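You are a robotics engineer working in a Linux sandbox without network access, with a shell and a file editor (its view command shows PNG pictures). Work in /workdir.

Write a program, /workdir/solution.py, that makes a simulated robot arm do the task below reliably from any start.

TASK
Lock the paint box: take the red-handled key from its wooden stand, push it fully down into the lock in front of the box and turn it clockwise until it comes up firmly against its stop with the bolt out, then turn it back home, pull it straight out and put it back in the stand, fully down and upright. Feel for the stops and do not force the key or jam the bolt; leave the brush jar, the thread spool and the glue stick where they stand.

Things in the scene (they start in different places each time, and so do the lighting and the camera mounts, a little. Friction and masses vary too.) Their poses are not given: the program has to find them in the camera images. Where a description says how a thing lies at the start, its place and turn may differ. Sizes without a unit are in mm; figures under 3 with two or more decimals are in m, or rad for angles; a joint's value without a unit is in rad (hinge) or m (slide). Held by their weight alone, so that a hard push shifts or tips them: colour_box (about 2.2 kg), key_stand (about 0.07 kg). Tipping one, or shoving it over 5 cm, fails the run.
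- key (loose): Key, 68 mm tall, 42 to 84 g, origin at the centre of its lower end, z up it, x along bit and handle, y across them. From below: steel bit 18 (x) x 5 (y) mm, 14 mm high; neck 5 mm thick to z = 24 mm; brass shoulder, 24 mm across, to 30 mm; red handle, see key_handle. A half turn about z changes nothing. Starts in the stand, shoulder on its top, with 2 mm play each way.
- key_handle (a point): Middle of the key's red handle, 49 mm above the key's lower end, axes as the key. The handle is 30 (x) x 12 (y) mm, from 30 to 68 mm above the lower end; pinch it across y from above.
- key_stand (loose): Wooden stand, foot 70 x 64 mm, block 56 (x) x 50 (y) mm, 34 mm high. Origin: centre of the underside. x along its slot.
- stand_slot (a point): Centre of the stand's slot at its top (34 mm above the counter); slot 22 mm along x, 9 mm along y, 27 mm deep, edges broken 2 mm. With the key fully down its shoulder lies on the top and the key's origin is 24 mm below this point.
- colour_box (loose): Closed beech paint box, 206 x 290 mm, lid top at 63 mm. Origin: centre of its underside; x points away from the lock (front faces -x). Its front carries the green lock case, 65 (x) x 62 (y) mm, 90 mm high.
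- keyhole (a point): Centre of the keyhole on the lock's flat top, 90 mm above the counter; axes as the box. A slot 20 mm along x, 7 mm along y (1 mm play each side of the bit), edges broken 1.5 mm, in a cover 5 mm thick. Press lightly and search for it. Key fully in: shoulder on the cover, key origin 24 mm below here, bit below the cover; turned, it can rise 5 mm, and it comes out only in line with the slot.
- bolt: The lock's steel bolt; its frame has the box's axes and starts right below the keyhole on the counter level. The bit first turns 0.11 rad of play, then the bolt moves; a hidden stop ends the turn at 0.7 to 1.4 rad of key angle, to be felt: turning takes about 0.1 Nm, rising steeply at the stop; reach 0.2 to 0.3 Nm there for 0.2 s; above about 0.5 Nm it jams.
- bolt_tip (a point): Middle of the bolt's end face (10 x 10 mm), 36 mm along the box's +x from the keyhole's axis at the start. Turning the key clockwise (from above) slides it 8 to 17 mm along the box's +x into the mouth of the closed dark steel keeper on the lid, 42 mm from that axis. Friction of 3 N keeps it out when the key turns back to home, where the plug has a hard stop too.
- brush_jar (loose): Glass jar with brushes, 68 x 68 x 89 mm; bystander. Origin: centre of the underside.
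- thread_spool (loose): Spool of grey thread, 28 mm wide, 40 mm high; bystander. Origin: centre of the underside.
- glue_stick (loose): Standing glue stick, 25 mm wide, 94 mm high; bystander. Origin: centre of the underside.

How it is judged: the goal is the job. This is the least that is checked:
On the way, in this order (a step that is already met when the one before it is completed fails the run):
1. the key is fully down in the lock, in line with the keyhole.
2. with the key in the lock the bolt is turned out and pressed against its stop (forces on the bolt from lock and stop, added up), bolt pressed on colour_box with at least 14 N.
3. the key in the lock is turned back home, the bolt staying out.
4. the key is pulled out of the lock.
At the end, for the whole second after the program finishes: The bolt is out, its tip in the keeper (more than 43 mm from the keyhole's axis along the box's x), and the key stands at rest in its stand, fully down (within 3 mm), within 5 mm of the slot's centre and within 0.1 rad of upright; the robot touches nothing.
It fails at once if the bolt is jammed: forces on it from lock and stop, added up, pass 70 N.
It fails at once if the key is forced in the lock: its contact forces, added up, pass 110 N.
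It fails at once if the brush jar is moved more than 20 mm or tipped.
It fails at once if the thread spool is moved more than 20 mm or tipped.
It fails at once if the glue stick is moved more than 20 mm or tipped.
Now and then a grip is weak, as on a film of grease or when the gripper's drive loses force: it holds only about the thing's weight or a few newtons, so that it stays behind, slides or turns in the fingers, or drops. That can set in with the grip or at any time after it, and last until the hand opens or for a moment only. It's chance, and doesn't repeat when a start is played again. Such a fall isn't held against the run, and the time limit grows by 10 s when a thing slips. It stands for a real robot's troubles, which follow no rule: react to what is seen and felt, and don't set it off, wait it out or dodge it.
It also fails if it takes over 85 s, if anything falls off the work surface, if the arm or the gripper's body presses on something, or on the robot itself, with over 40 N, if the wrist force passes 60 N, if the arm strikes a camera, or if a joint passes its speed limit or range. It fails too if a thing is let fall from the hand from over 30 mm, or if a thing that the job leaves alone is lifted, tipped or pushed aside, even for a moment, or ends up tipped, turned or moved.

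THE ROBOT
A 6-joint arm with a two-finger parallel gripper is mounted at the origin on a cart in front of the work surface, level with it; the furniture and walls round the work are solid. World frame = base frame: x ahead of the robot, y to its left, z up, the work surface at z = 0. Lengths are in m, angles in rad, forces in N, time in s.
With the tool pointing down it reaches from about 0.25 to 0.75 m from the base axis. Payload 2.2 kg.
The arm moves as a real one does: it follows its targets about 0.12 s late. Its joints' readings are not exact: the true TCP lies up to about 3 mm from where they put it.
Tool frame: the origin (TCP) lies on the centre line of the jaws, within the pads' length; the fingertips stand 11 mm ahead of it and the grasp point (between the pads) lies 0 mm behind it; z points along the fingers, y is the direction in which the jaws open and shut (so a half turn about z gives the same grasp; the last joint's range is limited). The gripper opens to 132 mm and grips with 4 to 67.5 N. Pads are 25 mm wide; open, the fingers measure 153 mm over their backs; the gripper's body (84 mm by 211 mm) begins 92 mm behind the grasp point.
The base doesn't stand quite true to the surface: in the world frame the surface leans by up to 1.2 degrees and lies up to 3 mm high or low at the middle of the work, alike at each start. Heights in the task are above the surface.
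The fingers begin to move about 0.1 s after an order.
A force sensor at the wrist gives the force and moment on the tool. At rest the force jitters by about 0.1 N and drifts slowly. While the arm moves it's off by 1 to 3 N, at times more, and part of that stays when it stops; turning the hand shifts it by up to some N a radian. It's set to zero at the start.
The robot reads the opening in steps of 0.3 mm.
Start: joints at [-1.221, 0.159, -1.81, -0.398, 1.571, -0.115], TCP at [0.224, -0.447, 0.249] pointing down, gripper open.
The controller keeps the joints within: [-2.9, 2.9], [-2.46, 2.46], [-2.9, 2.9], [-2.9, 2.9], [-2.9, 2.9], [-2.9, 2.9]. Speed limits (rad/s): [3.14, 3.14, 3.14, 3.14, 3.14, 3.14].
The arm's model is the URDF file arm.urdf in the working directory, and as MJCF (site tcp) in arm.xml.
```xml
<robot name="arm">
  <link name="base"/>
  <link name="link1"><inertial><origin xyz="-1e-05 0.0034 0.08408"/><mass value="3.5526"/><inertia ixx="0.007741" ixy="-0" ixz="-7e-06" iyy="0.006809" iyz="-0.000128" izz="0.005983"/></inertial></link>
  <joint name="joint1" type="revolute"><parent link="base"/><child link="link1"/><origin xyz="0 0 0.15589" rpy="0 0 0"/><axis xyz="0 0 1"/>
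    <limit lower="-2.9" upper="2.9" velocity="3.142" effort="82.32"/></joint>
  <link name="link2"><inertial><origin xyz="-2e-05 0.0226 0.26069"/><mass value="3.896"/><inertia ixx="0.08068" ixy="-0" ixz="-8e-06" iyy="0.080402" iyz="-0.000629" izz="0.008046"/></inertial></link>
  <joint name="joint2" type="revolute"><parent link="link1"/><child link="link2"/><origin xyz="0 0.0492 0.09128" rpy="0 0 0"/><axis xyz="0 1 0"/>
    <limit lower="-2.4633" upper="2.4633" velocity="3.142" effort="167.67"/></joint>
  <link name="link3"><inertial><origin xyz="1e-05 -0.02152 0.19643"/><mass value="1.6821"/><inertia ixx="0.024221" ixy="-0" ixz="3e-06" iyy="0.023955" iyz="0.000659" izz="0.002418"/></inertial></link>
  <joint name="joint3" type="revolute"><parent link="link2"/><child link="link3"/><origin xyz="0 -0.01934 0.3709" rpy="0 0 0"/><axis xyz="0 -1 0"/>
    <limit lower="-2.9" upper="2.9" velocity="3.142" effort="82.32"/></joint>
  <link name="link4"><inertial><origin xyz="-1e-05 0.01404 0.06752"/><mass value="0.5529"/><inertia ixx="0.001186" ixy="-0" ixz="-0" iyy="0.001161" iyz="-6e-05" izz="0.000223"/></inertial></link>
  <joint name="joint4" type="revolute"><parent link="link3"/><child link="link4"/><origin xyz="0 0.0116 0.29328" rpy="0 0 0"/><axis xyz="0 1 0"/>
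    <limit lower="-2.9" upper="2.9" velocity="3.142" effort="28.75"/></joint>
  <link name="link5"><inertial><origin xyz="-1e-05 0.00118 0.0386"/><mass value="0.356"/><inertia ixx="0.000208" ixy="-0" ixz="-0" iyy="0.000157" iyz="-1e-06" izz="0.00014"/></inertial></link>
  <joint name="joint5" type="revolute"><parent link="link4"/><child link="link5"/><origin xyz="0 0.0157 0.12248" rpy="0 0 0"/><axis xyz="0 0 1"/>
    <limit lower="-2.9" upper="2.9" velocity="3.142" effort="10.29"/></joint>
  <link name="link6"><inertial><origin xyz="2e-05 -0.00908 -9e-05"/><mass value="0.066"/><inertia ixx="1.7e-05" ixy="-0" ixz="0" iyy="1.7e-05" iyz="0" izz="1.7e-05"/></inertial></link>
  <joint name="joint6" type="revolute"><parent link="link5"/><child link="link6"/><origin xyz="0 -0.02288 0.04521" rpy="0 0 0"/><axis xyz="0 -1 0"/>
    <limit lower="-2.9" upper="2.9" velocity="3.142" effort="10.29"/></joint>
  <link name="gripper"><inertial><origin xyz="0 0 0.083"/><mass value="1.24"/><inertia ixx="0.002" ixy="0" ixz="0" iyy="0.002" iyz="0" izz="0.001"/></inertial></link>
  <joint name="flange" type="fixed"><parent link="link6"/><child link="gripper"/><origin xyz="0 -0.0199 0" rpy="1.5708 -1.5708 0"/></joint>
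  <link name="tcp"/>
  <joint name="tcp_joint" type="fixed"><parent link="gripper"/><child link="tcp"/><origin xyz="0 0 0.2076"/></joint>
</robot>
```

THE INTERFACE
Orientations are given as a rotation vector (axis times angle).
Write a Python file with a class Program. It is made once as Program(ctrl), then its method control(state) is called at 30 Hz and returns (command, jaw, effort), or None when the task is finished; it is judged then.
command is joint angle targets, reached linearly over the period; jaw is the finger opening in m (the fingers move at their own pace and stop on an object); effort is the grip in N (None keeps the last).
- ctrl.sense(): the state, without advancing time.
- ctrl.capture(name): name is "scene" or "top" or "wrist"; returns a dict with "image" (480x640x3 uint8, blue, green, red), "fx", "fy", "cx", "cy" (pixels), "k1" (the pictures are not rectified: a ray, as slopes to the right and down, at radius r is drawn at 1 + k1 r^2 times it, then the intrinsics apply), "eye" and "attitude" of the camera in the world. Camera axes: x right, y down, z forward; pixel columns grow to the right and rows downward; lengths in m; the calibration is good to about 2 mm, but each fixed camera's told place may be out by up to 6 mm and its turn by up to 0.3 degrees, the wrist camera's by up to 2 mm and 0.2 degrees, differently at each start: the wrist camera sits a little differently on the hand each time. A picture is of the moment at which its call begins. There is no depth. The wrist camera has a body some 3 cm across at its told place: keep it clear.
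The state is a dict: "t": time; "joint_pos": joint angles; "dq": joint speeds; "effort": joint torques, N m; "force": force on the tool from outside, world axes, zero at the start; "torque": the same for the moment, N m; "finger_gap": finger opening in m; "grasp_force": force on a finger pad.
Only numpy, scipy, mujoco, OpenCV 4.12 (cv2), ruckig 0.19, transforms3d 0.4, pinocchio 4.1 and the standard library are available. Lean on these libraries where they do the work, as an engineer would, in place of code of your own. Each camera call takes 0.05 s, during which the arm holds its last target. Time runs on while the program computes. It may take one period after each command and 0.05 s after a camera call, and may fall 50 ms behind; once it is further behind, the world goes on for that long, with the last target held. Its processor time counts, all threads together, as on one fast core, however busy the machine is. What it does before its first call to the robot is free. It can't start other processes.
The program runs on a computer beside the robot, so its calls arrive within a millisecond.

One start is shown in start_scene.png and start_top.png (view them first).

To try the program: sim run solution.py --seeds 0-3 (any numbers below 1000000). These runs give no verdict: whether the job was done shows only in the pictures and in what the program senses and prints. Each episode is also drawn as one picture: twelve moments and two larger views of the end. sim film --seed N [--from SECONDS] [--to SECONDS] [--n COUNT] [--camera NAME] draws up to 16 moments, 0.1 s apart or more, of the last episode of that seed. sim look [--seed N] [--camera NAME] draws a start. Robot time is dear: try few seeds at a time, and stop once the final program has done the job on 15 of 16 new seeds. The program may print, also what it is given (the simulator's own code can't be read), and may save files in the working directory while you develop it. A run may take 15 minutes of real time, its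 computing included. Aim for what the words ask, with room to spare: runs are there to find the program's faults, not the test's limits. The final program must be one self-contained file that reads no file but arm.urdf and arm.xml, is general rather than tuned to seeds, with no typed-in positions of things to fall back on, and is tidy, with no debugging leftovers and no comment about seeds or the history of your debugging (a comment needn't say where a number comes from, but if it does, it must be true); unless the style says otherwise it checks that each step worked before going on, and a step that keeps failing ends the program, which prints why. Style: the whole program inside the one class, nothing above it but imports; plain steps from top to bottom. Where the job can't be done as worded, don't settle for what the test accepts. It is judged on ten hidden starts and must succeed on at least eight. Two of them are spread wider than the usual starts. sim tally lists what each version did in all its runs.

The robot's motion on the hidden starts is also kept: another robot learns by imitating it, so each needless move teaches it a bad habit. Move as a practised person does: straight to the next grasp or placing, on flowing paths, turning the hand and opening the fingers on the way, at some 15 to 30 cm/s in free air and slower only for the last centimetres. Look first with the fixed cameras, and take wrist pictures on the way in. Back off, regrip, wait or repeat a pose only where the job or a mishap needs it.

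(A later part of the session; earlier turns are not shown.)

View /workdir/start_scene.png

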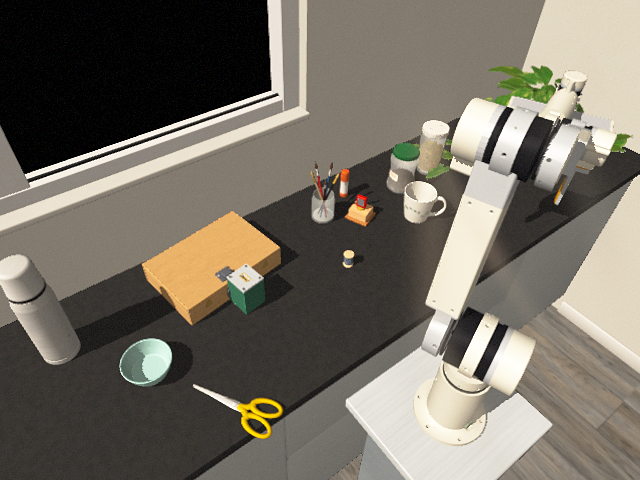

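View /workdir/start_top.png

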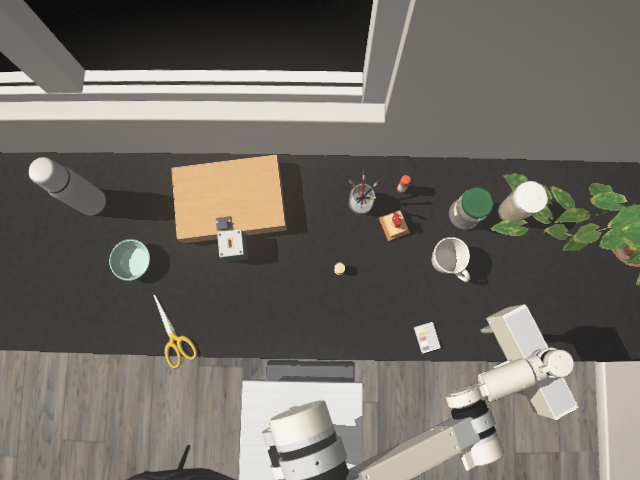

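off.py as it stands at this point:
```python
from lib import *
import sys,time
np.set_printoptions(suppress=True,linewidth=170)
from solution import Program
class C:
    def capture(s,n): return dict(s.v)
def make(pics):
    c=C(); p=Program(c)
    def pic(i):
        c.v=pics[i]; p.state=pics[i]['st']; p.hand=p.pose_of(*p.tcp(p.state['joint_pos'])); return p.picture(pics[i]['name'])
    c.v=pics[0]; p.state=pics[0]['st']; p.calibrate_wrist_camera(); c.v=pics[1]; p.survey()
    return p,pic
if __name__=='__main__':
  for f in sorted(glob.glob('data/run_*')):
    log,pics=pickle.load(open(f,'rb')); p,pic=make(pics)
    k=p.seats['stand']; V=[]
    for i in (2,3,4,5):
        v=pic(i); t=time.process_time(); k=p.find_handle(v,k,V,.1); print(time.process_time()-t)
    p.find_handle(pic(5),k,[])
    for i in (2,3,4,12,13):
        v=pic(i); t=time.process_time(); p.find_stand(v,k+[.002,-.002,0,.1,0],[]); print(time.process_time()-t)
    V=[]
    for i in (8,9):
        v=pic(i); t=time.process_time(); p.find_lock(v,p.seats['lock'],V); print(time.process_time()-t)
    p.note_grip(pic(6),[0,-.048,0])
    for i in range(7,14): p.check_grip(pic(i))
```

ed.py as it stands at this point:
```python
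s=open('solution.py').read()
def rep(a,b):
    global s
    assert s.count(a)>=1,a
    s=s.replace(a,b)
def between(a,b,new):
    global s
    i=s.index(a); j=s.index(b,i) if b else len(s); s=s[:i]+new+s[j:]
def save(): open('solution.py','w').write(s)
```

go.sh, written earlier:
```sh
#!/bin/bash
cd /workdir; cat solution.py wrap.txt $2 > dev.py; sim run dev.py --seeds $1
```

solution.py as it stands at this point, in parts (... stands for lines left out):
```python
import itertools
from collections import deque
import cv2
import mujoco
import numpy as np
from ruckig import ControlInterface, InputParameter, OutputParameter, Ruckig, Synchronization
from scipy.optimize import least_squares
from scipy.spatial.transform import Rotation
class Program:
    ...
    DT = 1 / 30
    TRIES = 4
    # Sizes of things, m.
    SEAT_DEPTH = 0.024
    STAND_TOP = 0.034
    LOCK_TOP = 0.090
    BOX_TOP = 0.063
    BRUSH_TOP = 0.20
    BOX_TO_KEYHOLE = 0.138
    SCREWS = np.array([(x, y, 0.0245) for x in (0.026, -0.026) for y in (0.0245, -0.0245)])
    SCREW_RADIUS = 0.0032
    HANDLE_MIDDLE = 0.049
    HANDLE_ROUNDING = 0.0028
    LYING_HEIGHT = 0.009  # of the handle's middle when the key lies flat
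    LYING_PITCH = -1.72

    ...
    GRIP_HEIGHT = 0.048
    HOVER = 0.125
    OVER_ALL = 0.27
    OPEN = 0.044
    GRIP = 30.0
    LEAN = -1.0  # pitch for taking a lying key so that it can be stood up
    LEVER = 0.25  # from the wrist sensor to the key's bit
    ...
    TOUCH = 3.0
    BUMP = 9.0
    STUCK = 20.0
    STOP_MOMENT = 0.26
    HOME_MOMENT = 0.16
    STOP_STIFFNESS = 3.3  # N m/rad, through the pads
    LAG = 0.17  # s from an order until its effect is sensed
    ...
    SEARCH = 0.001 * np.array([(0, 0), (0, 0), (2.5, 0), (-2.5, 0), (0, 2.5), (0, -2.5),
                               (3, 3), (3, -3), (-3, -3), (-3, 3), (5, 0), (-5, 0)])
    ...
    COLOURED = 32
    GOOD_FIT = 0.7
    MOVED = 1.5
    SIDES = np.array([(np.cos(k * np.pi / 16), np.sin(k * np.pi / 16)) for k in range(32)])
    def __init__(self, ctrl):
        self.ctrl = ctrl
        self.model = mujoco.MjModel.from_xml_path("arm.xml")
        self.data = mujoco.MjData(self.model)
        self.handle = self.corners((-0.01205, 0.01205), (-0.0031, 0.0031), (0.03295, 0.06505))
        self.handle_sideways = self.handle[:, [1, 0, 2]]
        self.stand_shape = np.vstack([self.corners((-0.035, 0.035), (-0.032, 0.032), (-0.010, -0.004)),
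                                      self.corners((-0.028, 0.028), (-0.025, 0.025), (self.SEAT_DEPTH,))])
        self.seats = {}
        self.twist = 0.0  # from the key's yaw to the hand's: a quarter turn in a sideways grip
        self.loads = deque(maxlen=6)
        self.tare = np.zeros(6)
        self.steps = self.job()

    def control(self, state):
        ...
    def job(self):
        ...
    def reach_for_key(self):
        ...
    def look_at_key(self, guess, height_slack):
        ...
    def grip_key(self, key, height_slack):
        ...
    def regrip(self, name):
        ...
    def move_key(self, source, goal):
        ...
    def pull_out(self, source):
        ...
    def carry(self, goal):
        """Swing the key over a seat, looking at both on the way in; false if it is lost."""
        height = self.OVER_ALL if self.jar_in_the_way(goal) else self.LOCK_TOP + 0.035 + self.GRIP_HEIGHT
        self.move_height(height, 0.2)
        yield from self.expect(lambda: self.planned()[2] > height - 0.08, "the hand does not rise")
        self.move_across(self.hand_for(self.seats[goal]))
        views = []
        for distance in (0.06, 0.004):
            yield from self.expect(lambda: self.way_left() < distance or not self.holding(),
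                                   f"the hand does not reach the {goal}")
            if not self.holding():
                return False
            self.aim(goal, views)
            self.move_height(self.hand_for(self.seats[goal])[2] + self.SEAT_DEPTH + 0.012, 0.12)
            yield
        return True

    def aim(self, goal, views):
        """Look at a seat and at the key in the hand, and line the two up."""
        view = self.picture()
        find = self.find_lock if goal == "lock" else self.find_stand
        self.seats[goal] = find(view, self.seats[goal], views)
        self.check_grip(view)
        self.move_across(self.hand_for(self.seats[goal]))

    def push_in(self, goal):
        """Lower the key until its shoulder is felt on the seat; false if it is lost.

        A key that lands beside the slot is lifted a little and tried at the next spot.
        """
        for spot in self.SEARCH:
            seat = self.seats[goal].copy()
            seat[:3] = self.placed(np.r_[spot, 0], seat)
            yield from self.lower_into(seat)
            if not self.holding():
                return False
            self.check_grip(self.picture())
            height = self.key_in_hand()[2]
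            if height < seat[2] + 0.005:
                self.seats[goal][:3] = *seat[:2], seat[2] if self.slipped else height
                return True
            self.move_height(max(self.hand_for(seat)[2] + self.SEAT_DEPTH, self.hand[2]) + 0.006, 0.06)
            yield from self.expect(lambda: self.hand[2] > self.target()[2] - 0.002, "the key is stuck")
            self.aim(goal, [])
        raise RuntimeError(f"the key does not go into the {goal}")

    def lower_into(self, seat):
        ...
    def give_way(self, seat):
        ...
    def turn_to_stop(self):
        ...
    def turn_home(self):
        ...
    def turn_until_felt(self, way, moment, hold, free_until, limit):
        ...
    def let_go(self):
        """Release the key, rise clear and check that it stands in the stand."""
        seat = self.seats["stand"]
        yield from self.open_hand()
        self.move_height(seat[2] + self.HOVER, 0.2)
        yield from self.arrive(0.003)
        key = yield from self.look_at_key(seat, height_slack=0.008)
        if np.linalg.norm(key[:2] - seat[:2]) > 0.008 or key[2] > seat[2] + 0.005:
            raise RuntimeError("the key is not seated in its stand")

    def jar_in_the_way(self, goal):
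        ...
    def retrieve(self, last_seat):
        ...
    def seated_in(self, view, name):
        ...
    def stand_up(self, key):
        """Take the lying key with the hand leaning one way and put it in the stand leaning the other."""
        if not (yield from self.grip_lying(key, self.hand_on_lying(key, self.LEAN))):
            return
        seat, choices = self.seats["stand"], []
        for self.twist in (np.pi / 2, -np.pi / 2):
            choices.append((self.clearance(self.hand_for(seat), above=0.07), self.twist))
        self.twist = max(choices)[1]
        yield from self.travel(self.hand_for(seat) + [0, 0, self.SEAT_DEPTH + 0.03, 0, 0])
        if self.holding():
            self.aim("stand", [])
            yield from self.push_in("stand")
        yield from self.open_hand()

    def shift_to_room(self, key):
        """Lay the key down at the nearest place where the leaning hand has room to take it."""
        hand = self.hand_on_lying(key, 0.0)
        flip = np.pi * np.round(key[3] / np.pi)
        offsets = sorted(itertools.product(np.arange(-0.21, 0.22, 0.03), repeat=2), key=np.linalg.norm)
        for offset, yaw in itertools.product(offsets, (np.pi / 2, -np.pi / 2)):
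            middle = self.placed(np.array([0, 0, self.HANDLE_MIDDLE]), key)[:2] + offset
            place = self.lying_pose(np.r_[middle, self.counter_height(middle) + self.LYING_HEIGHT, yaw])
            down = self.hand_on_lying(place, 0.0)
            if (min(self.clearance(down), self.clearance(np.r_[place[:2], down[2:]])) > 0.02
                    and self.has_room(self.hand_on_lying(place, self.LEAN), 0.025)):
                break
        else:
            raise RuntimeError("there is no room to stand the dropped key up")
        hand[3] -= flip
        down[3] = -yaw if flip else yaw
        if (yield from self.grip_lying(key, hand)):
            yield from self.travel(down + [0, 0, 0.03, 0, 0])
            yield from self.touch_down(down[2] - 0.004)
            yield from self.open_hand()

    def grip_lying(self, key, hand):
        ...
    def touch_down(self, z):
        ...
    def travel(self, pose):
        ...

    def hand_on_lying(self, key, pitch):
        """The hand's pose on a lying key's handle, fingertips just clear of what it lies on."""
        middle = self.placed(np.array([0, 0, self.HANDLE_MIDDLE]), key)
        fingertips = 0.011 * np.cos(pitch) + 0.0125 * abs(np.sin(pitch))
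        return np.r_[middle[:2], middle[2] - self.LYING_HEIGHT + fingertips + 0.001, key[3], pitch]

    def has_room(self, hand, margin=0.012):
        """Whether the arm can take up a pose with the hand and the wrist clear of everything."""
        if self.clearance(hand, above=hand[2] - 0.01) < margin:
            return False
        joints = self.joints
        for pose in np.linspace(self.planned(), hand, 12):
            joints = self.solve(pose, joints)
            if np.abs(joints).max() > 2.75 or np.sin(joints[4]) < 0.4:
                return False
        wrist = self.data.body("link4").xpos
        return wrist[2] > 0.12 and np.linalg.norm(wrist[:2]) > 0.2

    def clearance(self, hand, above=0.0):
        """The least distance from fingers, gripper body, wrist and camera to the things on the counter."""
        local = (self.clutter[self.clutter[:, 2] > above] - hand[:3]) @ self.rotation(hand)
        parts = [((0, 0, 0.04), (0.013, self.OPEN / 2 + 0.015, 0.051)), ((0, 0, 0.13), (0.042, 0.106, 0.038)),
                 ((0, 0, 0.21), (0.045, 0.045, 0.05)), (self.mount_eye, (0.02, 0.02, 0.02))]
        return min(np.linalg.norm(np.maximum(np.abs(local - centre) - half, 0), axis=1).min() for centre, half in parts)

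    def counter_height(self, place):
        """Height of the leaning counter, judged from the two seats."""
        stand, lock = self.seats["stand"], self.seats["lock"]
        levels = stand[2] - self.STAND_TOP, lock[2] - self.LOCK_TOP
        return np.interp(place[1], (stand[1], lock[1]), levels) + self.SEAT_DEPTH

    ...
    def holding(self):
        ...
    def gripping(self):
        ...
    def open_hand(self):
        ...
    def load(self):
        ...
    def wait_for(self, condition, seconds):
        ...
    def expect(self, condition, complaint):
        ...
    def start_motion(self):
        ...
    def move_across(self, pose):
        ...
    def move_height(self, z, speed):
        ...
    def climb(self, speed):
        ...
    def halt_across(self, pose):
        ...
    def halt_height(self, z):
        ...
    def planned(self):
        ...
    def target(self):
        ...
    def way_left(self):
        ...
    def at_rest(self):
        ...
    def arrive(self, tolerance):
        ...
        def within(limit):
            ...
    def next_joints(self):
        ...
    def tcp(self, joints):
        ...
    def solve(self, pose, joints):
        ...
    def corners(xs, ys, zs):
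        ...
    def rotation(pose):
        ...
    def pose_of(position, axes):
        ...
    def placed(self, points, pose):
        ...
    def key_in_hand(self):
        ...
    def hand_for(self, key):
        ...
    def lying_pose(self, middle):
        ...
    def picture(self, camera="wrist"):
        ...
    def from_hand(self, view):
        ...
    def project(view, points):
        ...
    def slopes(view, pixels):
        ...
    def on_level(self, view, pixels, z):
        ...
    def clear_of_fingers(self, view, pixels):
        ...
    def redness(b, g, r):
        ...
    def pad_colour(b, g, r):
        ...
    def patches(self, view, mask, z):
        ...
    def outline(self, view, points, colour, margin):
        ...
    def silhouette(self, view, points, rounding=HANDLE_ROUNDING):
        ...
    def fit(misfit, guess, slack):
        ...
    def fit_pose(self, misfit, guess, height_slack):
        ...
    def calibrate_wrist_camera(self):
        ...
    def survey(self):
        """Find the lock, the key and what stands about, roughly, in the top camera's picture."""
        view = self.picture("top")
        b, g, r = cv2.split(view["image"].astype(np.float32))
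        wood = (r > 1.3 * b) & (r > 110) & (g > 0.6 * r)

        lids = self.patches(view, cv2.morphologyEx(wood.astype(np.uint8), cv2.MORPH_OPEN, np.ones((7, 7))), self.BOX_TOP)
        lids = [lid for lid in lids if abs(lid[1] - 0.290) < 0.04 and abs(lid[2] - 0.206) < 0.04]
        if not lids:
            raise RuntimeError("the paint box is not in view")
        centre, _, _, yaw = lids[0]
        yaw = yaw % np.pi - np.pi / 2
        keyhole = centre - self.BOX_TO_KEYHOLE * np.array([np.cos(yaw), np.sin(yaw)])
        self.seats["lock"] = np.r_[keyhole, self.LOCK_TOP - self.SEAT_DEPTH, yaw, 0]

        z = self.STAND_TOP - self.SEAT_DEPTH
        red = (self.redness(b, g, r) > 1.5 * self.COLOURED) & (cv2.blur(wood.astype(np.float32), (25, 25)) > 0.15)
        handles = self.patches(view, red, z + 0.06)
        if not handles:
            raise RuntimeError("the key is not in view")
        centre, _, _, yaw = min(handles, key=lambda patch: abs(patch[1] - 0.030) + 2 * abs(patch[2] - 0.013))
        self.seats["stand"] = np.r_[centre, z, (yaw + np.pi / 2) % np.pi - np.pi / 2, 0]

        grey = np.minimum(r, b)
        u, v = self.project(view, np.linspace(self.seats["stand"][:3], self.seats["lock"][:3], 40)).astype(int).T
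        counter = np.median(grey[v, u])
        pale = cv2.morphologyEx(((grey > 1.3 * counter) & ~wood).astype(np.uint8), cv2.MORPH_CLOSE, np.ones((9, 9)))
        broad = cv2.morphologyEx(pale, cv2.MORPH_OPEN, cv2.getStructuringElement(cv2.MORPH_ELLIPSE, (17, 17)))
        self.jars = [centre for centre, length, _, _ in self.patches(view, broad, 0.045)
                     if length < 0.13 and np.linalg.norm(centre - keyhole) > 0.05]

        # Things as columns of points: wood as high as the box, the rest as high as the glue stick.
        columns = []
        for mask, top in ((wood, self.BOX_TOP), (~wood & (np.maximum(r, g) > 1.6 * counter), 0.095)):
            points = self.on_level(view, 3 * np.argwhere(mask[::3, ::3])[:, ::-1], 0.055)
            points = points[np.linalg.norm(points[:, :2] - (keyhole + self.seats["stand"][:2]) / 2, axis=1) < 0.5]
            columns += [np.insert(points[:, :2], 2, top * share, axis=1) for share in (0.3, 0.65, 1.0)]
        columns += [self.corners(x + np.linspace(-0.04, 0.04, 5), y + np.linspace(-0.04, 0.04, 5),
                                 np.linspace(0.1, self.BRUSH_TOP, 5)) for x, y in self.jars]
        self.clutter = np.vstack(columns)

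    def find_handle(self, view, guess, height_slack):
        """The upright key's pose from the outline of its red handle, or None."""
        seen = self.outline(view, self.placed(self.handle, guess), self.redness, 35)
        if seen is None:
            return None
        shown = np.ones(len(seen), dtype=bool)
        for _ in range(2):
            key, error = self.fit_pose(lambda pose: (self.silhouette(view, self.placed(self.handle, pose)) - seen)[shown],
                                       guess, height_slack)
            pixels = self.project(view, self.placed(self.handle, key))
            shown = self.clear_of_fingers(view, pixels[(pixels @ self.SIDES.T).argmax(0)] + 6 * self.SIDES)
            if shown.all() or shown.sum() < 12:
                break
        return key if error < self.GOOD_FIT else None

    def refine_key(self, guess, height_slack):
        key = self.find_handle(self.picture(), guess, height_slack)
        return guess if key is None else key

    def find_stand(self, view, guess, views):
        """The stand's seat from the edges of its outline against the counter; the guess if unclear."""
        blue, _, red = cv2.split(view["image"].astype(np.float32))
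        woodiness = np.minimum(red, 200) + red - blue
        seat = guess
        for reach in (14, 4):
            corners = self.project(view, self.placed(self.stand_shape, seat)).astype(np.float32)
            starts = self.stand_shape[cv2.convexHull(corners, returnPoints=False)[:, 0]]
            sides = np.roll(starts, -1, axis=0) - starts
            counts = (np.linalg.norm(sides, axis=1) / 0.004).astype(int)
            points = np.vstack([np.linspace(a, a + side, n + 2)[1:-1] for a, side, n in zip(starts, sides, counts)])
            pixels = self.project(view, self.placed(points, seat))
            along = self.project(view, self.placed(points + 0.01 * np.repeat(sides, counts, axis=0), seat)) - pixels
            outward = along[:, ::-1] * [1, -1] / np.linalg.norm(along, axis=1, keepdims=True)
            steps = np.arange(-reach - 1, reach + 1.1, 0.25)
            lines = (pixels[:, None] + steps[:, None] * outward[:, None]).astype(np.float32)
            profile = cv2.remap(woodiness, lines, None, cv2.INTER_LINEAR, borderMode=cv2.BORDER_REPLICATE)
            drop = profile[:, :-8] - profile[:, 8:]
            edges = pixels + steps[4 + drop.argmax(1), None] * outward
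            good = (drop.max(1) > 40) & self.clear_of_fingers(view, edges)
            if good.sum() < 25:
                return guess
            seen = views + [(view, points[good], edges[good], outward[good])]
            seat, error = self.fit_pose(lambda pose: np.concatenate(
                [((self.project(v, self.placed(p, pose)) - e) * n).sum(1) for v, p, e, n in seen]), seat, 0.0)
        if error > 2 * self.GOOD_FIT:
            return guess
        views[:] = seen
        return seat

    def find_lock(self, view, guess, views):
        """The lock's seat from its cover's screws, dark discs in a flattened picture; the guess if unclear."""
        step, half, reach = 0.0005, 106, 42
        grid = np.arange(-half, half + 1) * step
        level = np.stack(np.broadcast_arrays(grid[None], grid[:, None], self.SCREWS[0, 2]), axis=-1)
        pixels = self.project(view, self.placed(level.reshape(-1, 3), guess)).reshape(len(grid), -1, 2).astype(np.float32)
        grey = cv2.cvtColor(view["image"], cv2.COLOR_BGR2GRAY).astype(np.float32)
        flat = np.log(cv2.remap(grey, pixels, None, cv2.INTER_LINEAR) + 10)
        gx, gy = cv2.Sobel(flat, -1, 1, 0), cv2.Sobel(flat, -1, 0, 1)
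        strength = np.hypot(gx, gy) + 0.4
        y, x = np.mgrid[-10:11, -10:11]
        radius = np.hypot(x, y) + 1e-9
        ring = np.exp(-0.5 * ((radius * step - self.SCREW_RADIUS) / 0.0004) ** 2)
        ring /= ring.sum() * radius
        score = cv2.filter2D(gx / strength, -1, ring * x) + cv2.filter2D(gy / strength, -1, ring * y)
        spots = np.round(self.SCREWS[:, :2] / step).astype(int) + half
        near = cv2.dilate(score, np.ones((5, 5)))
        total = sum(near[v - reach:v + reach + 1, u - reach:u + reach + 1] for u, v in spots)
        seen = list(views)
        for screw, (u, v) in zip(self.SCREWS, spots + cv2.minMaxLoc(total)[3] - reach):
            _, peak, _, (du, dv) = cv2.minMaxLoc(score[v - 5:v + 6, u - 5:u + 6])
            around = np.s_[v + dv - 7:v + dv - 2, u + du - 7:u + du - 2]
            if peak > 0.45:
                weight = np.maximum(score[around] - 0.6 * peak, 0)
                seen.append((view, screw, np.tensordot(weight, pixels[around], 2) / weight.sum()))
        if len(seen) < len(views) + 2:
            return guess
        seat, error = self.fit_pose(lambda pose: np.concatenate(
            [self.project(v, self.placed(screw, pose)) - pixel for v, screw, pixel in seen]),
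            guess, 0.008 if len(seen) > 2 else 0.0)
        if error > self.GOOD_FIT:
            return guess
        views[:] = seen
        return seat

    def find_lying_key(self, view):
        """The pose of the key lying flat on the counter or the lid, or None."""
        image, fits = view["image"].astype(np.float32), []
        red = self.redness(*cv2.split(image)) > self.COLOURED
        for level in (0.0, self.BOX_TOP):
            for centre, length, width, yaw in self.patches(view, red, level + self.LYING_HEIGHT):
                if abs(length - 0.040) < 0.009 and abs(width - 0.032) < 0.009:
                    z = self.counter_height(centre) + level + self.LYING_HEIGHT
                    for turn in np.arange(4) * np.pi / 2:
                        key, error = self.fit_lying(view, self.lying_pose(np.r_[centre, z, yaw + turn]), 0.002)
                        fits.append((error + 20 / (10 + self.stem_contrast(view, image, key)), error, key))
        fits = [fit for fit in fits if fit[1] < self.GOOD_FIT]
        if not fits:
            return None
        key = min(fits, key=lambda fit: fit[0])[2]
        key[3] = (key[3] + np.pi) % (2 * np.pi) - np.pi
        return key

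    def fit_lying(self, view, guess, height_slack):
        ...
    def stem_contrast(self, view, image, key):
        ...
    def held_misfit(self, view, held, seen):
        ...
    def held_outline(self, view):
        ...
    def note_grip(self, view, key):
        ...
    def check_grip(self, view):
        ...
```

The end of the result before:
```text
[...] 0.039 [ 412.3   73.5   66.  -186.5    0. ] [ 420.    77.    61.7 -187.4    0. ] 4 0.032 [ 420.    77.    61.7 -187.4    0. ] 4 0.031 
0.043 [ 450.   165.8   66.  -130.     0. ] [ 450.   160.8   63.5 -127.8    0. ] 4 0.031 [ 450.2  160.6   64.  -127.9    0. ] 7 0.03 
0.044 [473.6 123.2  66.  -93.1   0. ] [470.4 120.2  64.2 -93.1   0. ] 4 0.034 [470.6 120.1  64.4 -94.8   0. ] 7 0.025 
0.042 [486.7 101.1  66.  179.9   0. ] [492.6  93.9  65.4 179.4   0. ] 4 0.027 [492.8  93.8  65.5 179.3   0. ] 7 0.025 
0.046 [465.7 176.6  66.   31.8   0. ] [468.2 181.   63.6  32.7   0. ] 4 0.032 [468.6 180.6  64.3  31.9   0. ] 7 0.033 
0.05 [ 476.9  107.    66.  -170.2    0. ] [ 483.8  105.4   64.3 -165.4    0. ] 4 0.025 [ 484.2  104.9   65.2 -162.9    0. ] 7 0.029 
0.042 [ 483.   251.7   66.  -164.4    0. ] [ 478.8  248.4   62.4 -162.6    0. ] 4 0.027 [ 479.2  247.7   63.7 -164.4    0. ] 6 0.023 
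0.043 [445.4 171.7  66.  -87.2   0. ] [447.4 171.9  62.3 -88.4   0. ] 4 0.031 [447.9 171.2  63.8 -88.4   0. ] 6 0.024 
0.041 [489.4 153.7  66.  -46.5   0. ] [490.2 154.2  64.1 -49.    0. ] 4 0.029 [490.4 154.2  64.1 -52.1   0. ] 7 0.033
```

```bash
cd /workdir; cat > e4.py <<'E'
from off import *
for f in sorted(glob.glob('data/run_*'))+sorted(glob.glob('old/run_*'))[2:]:
    log,pics=pickle.load(open(f,'rb'))
    if len(pics)<13: continue
    p,pic=make(pics); o=1 if 'old' in f else 0; k=p.seats['stand']
    for i,sl in zip((2,3+o,4+o),(.003,.004,.004)): k=p.find_handle(pic(i),k,sl)
    p.note_grip(pic(5+o),k); pic(9+o); K=p.key_in_hand(); print(f[-14:],(K[:4]*1e3).round(1),end=' | ')
    L=p.find_lock(pic(7+o),p.seats['lock'],[])
    for i in (7+o,8+o,9+o):
        V=[]; v=pic(i); J=np.zeros((3,6)); mujoco.mj_comPos(p.model,p.data); mujoco.mj_jacSite(p.model,p.data,J,None,0)
        fit=p.fit_pose; p.fit_pose=lambda m,g,s:fit(m,g,.008)
        L2=p.find_lock(v,L,V); del p.fit_pose
        print(((L2-K)[:3]*1e3).round(1),len(V),'v',round(np.linalg.norm(J@p.state['dq']),2),end=' | ')
    print()
E
python e4.py
```

```text
_125685144.pkl [ 475.7 -183.9   10.5  298.5] | [-42.1 383.9  55.5] 0 v 0.01 | [-42.1 383.9  55.5] 0 v 0.01 | [-42.1 383.9  55.5] 0 v 0.0 | 
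9871069801.pkl [ 433.8  198.8   64.  -108.4] | [-0.8 -0.1 -0.5] 4 v 0.25 | [-0.3 -0.2 -0.6] 2 v 0.16 | [ 0.2 -0.2 -0.3] 3 v 0.01 | 
9877304031.pkl [ 460.5   54.1   65.2 -141.4] | [-0.7  0.4 -0.4] 4 v 0.25 | [-0.3  0.1 -0.4] 3 v 0.15 | [-0.1 -0.1 -0.2] 3 v 0.01 | 
9881639866.pkl [404.  182.7  63.8 112.3] | [-0.8  0.6 -0.9] 4 v 0.25 | [-0.4 -0.  -1. ] 3 v 0.16 | [-0.1 -0.5 -0.2] 3 v 0.01 | 
9882964321.pkl [ 422.    74.1   64.9 -194.7] | [-1.8  2.5 -2.4] 4 v 0.25 | [-0.6  0.  -1.1] 2 v 0.16 | [-0.2 -1.1 -0.2] 3 v 0.01 | 
9891712377.pkl [ 450.8  160.5   64.3 -127.8] | [-0.8  0.3 -0.8] 4 v 0.25 | [-0.6  0.1 -1.3] 3 v 0.18 | [-0.5 -0.1 -0.9] 3 v 0.01 | 
9898936280.pkl [471.3 120.1  65.5 -94.2] | [-1.   0.2 -1.4] 4 v 0.25 | [-0.8  0.1 -1.6] 3 v 0.17 | [-0.4 -0.  -0.6] 3 v 0.01 | 
9643994747.pkl [493.3  93.8  65.4 179.9] | [-0.8  0.1 -0.2] 4 v 0.26 | [-0.6  0.  -0.5] 3 v 0.18 | [-0.1 -0.   0. ] 3 v 0.01 | 
9644680371.pkl [469.1 180.7  64.9  32.6] | [-1.   0.2 -1.4] 4 v 0.25 | [-0.5 -0.1 -1.6] 3 v 0.17 | [-0.1 -0.3 -0.5] 3 v 0.01 | 
9646807841.pkl [ 484.5  104.8   65.  -163.5] | [-0.7  0.6 -0.7] 4 v 0.25 | [-0.1  0.  -0. ] 3 v 0.14 | [ 0.1  0.2 -0.2] 3 v 0.01 | 
9651505628.pkl [ 478.3  247.9   64.3 -164.8] | [ 0.5  0.5 -1.9] 4 v 0.25 | [ 0.7 -0.  -2.2] 2 v 0.18 | [ 1.2 -0.6 -0.6] 3 v 0.02 | 
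9667717595.pkl [448.4 170.9  64.1 -89.4] | [-1.   1.  -1.8] 4 v 0.25 | [-0.5  0.2 -1. ] 2 v 0.16 | [-0.3  0.1 -0.5] 3 v 0.01 | 
9668788075.pkl [490.9 154.5  64.5 -51.6] | [-0.8 -0.3 -0.5] 4 v 0.25 | [-0.3 -0.2 -0.7] 3 v 0.16 | [ 0.  -0.6 -0.2] 3 v 0.01 |
```

```bash
cd /workdir; python - <<'E'
from ed import *
rep("(x, y, 0.0245) for","(x, y, 0.024) for")
rep('''        views = []
        for distance in (0.06, 0.004):''','''        for distance in (0.06, 0.0015):''')
rep("self.aim(goal, views)","self.aim(goal)"); rep("def aim(self, goal, views)","def aim(self, goal)"); rep("self.aim(goal, [])","self.aim(goal)"); rep('self.aim("stand", [])','self.aim("stand")')
rep("find(view, self.seats[goal], views)","find(view, self.seats[goal])")
rep("view, guess, views)","view, guess)")
between("            seen = views + [(view, points[good]","    def find_lock",'''            seat, error = self.fit_pose(
                lambda pose: ((self.project(view, self.placed(points, pose)) - edges) * outward).sum(1)[good], seat, 0.0)
        return seat if error < 2 * self.GOOD_FIT else guess

''')
rep("        seen = list(views)\n","        screws, seen = [], []\n")
between("                seen.append((view, screw","    def find_lying_key",'''                screws.append(screw)
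                seen.append(np.tensordot(weight, pixels[around], 2) / weight.sum())
        if len(seen) < 2:
            return guess
        seat, error = self.fit_pose(lambda pose: (self.project(view, self.placed(np.array(screws), pose)) - seen).ravel(),
                                    guess, 0.006 if len(seen) > 2 else 0.002)
        return seat if error < self.GOOD_FIT else guess

''')
save()
E
cat > drop.txt <<'E'
_B2 = Program
class Program(_B2):
    _n = 0
    def carry(s, goal):
        s._goal = goal
        return (yield from _B2.carry(s, goal))
    def control(s, st):
        r = _B2.control(s, st)
        if r is None: return None
        if s._n == 0 and getattr(s, '_goal', 0) == DROP_GOAL and abs(s.hand[1] - s.seats['lock' if DROP_GOAL == 'stand' else 'stand'][1]) > .08: s._n = 1
        if 0 < s._n < 5: s._n += 1; return r[0], .016, r[2]
        return r
E
(echo "DROP_GOAL='lock'"; cat drop.txt) > d1.txt; (echo "DROP_GOAL='stand'"; cat drop.txt) > d2.txt; ./go.sh 9 d1.txt
```

```text
seed 9: ran (8.73 s, 1.8 s of it while the program computed)
  peaks (forces smoothed over 0.04 s; joint_speed as a share of its limit): {'wrist_N': 2.93, 'joint_speed': 0.24}
  printed:
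    The key has left the fingers.
     lying 5.6 [  466.1    -7.4    14.6 -1043.2 -1720. ]
    Stopped at 5.6 s: there is no room to stand the dropped key up.
    LOG data/run_462493194.pkl Mz max 0.013 min -0.026, s over 0.2: 0.00 fits 
seed 9 drawn, picture: /workdir/pics/film_36_9.png
1 run
```

```bash
cd /workdir; cat > e5.py <<'E'
from off import *
log,pics=pickle.load(open(sys.argv[1],'rb')); p,pic=make(pics); pic(len(pics)-1); p.start_motion()
im=np.full((700,1200,3),255,np.uint8); px=lambda q:(int(600-q[1]*1000),int(850-q[0]*1000))
for q in p.clutter[np.argsort(p.clutter[:,2])]: cv2.circle(im,px(q),2,(0,0,255) if q[2]>.1 else (90,90,90) if q[2]>.07 else (0,160,255),-1)
for x in np.arange(.3,.6,.03):
  for y in np.arange(-.3,.3,.03):
    for j,yaw in enumerate((np.pi/2,-np.pi/2)):
        k=p.lying_pose(np.r_[x,y,.009,yaw]); h=p.hand_on_lying(k,p.LEAN); c=p.clearance(h)
        if c>.015:
            J=p.joints
            for pose in np.linspace(p.planned(),h,12): J=p.solve(pose,J)
            if abs(x-.39)<.05: print(round(x,2),round(y,2),j,round(c,3),J.round(2),p.data.body('link4').xpos.round(2))
            u=px((x,y)); cv2.circle(im,(u[0]+6*j,u[1]),3,[(255,0,0),(0,160,0)][j],-1)
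cv2.imwrite('pics/a.png',im)
E
python e5.py data/run_462493194.pkl
```

View /workdir/pics/a.png

```text
0.36 0.06 1 0.022 [ 0.52  0.68 -2.18 -0.63  0.75  2.38] [0.25 0.19 0.26]
0.36 0.09 1 0.029 [ 0.57  0.68 -2.1  -0.51  0.79  2.45] [0.26 0.22 0.26]
0.36 0.27 0 0.024 [ 0.01  1.12 -2.52 -2.08  2.57 -1.56] [0.19 0.04 0.15]
```

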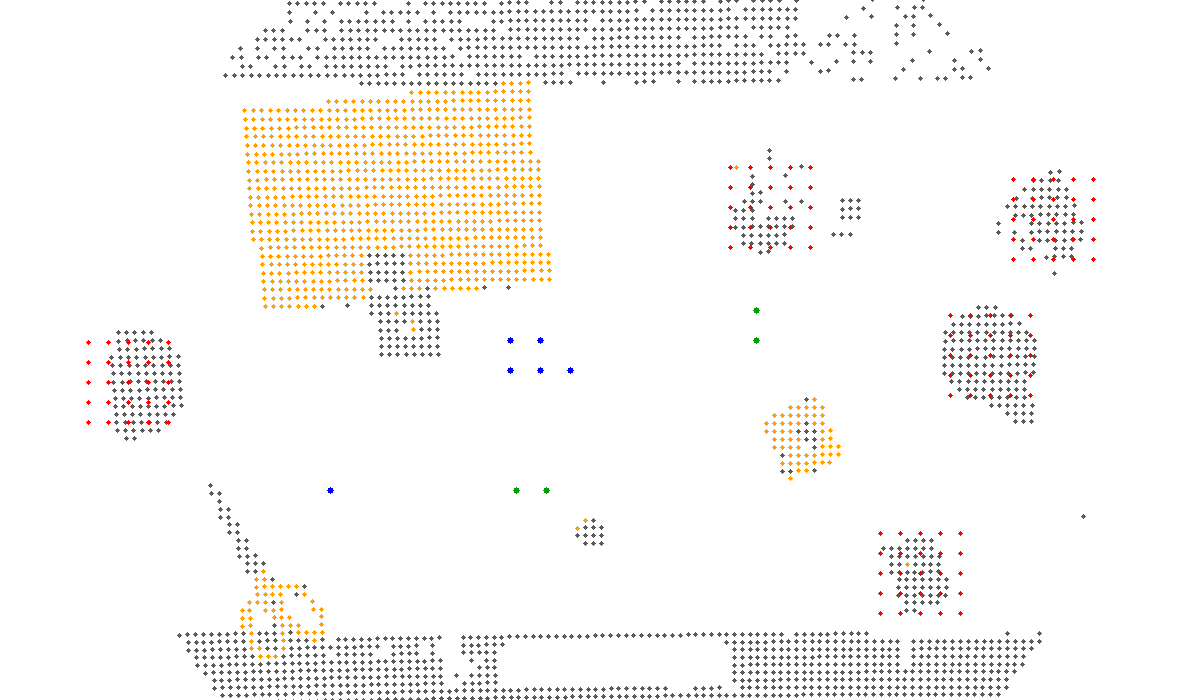

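```bash
cd /workdir; python - <<'E'
from ed import *
between("        # Things as columns","    def find_handle",'''        self.top_view = view
        self.heights = self.height_map(view, wood, np.maximum(r, g) > 1.6 * counter)

    def height_map(self, view, wood, occupied):
        """How high things stand at most, for each pixel of the top picture, with a margin round them."""
        wood = wood.astype(np.uint8)
        heights = np.where(occupied, 0.095, -1.0).astype(np.float32)
        heights[occupied & (cv2.dilate(wood, np.ones((11, 11))) > 0)] = 0.040
        heights[cv2.morphologyEx(wood, cv2.MORPH_OPEN, np.ones((35, 35))) > 0] = self.BOX_TOP
        for points, top in [(self.placed(self.corners((-0.033, 0.033), (-0.031, 0.031), (0,)), self.seats["lock"]), self.LOCK_TOP),
                            *[(self.corners((x - 0.04, x + 0.04), (y - 0.04, y + 0.04), (0.05,)), self.BRUSH_TOP) for x, y in self.jars]]:
            cv2.fillConvexPoly(heights, cv2.convexHull(self.project(view, points).astype(np.int32)), top)
        return cv2.dilate(heights, cv2.getStructuringElement(cv2.MORPH_ELLIPSE, (11, 11)))

''')
between("    def has_room","    def counter_height",'''    def has_room(self, hand):
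        """Whether the arm can take up a pose with the hand and the wrist clear of everything."""
        if not self.is_clear(hand):
            return False
        joints = self.joints
        for pose in np.linspace(self.planned(), hand, 12):
            joints = self.solve(pose, joints)
            if np.abs(joints).max() > 2.75 or np.sin(joints[4]) < 0.4:
                return False
        wrist = self.data.body("link4").xpos
        return wrist[2] > 0.13 and np.linalg.norm(wrist[:2]) > 0.2

    def is_clear(self, hand):
        """Whether fingers, gripper body and camera stay above the things on the counter."""
        points = self.placed(np.vstack([self.hand_shape, self.mount_eye + self.corners(*[(-0.015, 0.015)] * 3)]), hand)
        pixels = self.project(self.top_view, np.insert(points[:, :2], 2, 0.05, axis=1))
        u, v = np.clip(pixels, 0, [639, 479]).astype(int).T
        return bool((points[:, 2] > self.heights[v, u] + 0.005).all())

''')
rep('''        self.seats = {}
''','''        self.hand_shape = np.vstack([
            self.corners((-0.013, 0.013), np.linspace(-0.033, 0.033, 4), np.linspace(-0.011, 0.08, 5)),
            self.corners((-0.042, 0, 0.042), np.linspace(-0.106, 0.106, 9), np.linspace(0.092, 0.18, 4))])
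        self.seats = {}
''')
between('''        seat, choices =''','''        yield from self.travel(self.hand_for(seat) + [0, 0, self.SEAT''','''        seat = self.seats["stand"]
        for self.twist in (np.pi / 2, -np.pi / 2, np.pi / 2):
            if self.has_room(self.hand_for(seat) + [0, 0, 0.005, 0, 0]):
                break
''')
between("        hand = self.hand_on_lying(key, 0.0)\n        flip","        if (yield from self.grip_lying(key, hand))",'''        hand = self.hand_on_lying(key, 0.0)
        offsets = sorted(itertools.product(np.arange(-0.24, 0.25, 0.03), repeat=2), key=np.linalg.norm)
        for offset, yaw in itertools.product(offsets, (1.6, -1.6, 1.2, -1.2, 2.0, -2.0)):
            middle = hand[:2] + offset
            place = self.lying_pose(np.r_[middle, self.counter_height(middle) + self.LYING_HEIGHT, yaw])
            down, leaning = self.hand_on_lying(place, 0.0), self.hand_on_lying(place, self.LEAN)
            nearby = [leaning + [x, y, 0, 0, 0] for x in (-0.008, 0.008) for y in (-0.008, 0.008)]
            if all(map(self.is_clear, [*nearby, down, np.r_[place[:2], down[2:]]])) and self.has_room(leaning):
                break
        else:
            raise RuntimeError("there is no room to stand the dropped key up")
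        if abs(hand[3]) > 2.0:
            hand[3] -= np.pi * np.sign(hand[3])
            down[3] -= np.pi * np.sign(down[3])
''')
save()
E
cat > e5.py <<'E'
from off import *
T=[]
for f in sorted(glob.glob('data/run_*'))[:12]:
  log,pics=pickle.load(open(f,'rb')); p,pic=make(pics); pic(min(len(pics)-1,7)); p.start_motion()
  im=cv2.addWeighted(pics[1]['image'],.5,cv2.applyColorMap(np.clip(p.heights*1200,0,255).astype(np.uint8),cv2.COLORMAP_HOT),.5,0); t=time.process_time()
  for x in np.arange(.3,.7,.03):
   for y in np.arange(-.3,.3,.03):
    for j,yaw in enumerate((1.6,-1.6,1.2,-1.2,2,-2)):
        k=p.lying_pose(np.r_[x,y,.009,yaw]); h=p.hand_on_lying(k,p.LEAN)
        if all(p.is_clear(h+[a,b,0,0,0]) for a in (-.008,.008) for b in (-.008,.008)) and p.has_room(h):
            u=p.project(p.top_view,np.array([x,y,.05])).astype(int); cv2.circle(im,(u[0]+j%2*3,u[1]),2,[(255,200,0),(0,255,0)][j%2],-1)
  T.append(im[110:400,80:560]); print(round(time.process_time()-t,2),end=' ')
cv2.imwrite('pics/a.png',np.vstack([np.hstack(T[i:i+4]) for i in (0,4,8)]))
E
python e5.py
```

View /workdir/pics/a.png

```text
0.61 0.29 0.61 0.47 0.63 0.46 0.45 0.38 0.32 0.29 0.3 0.32
```

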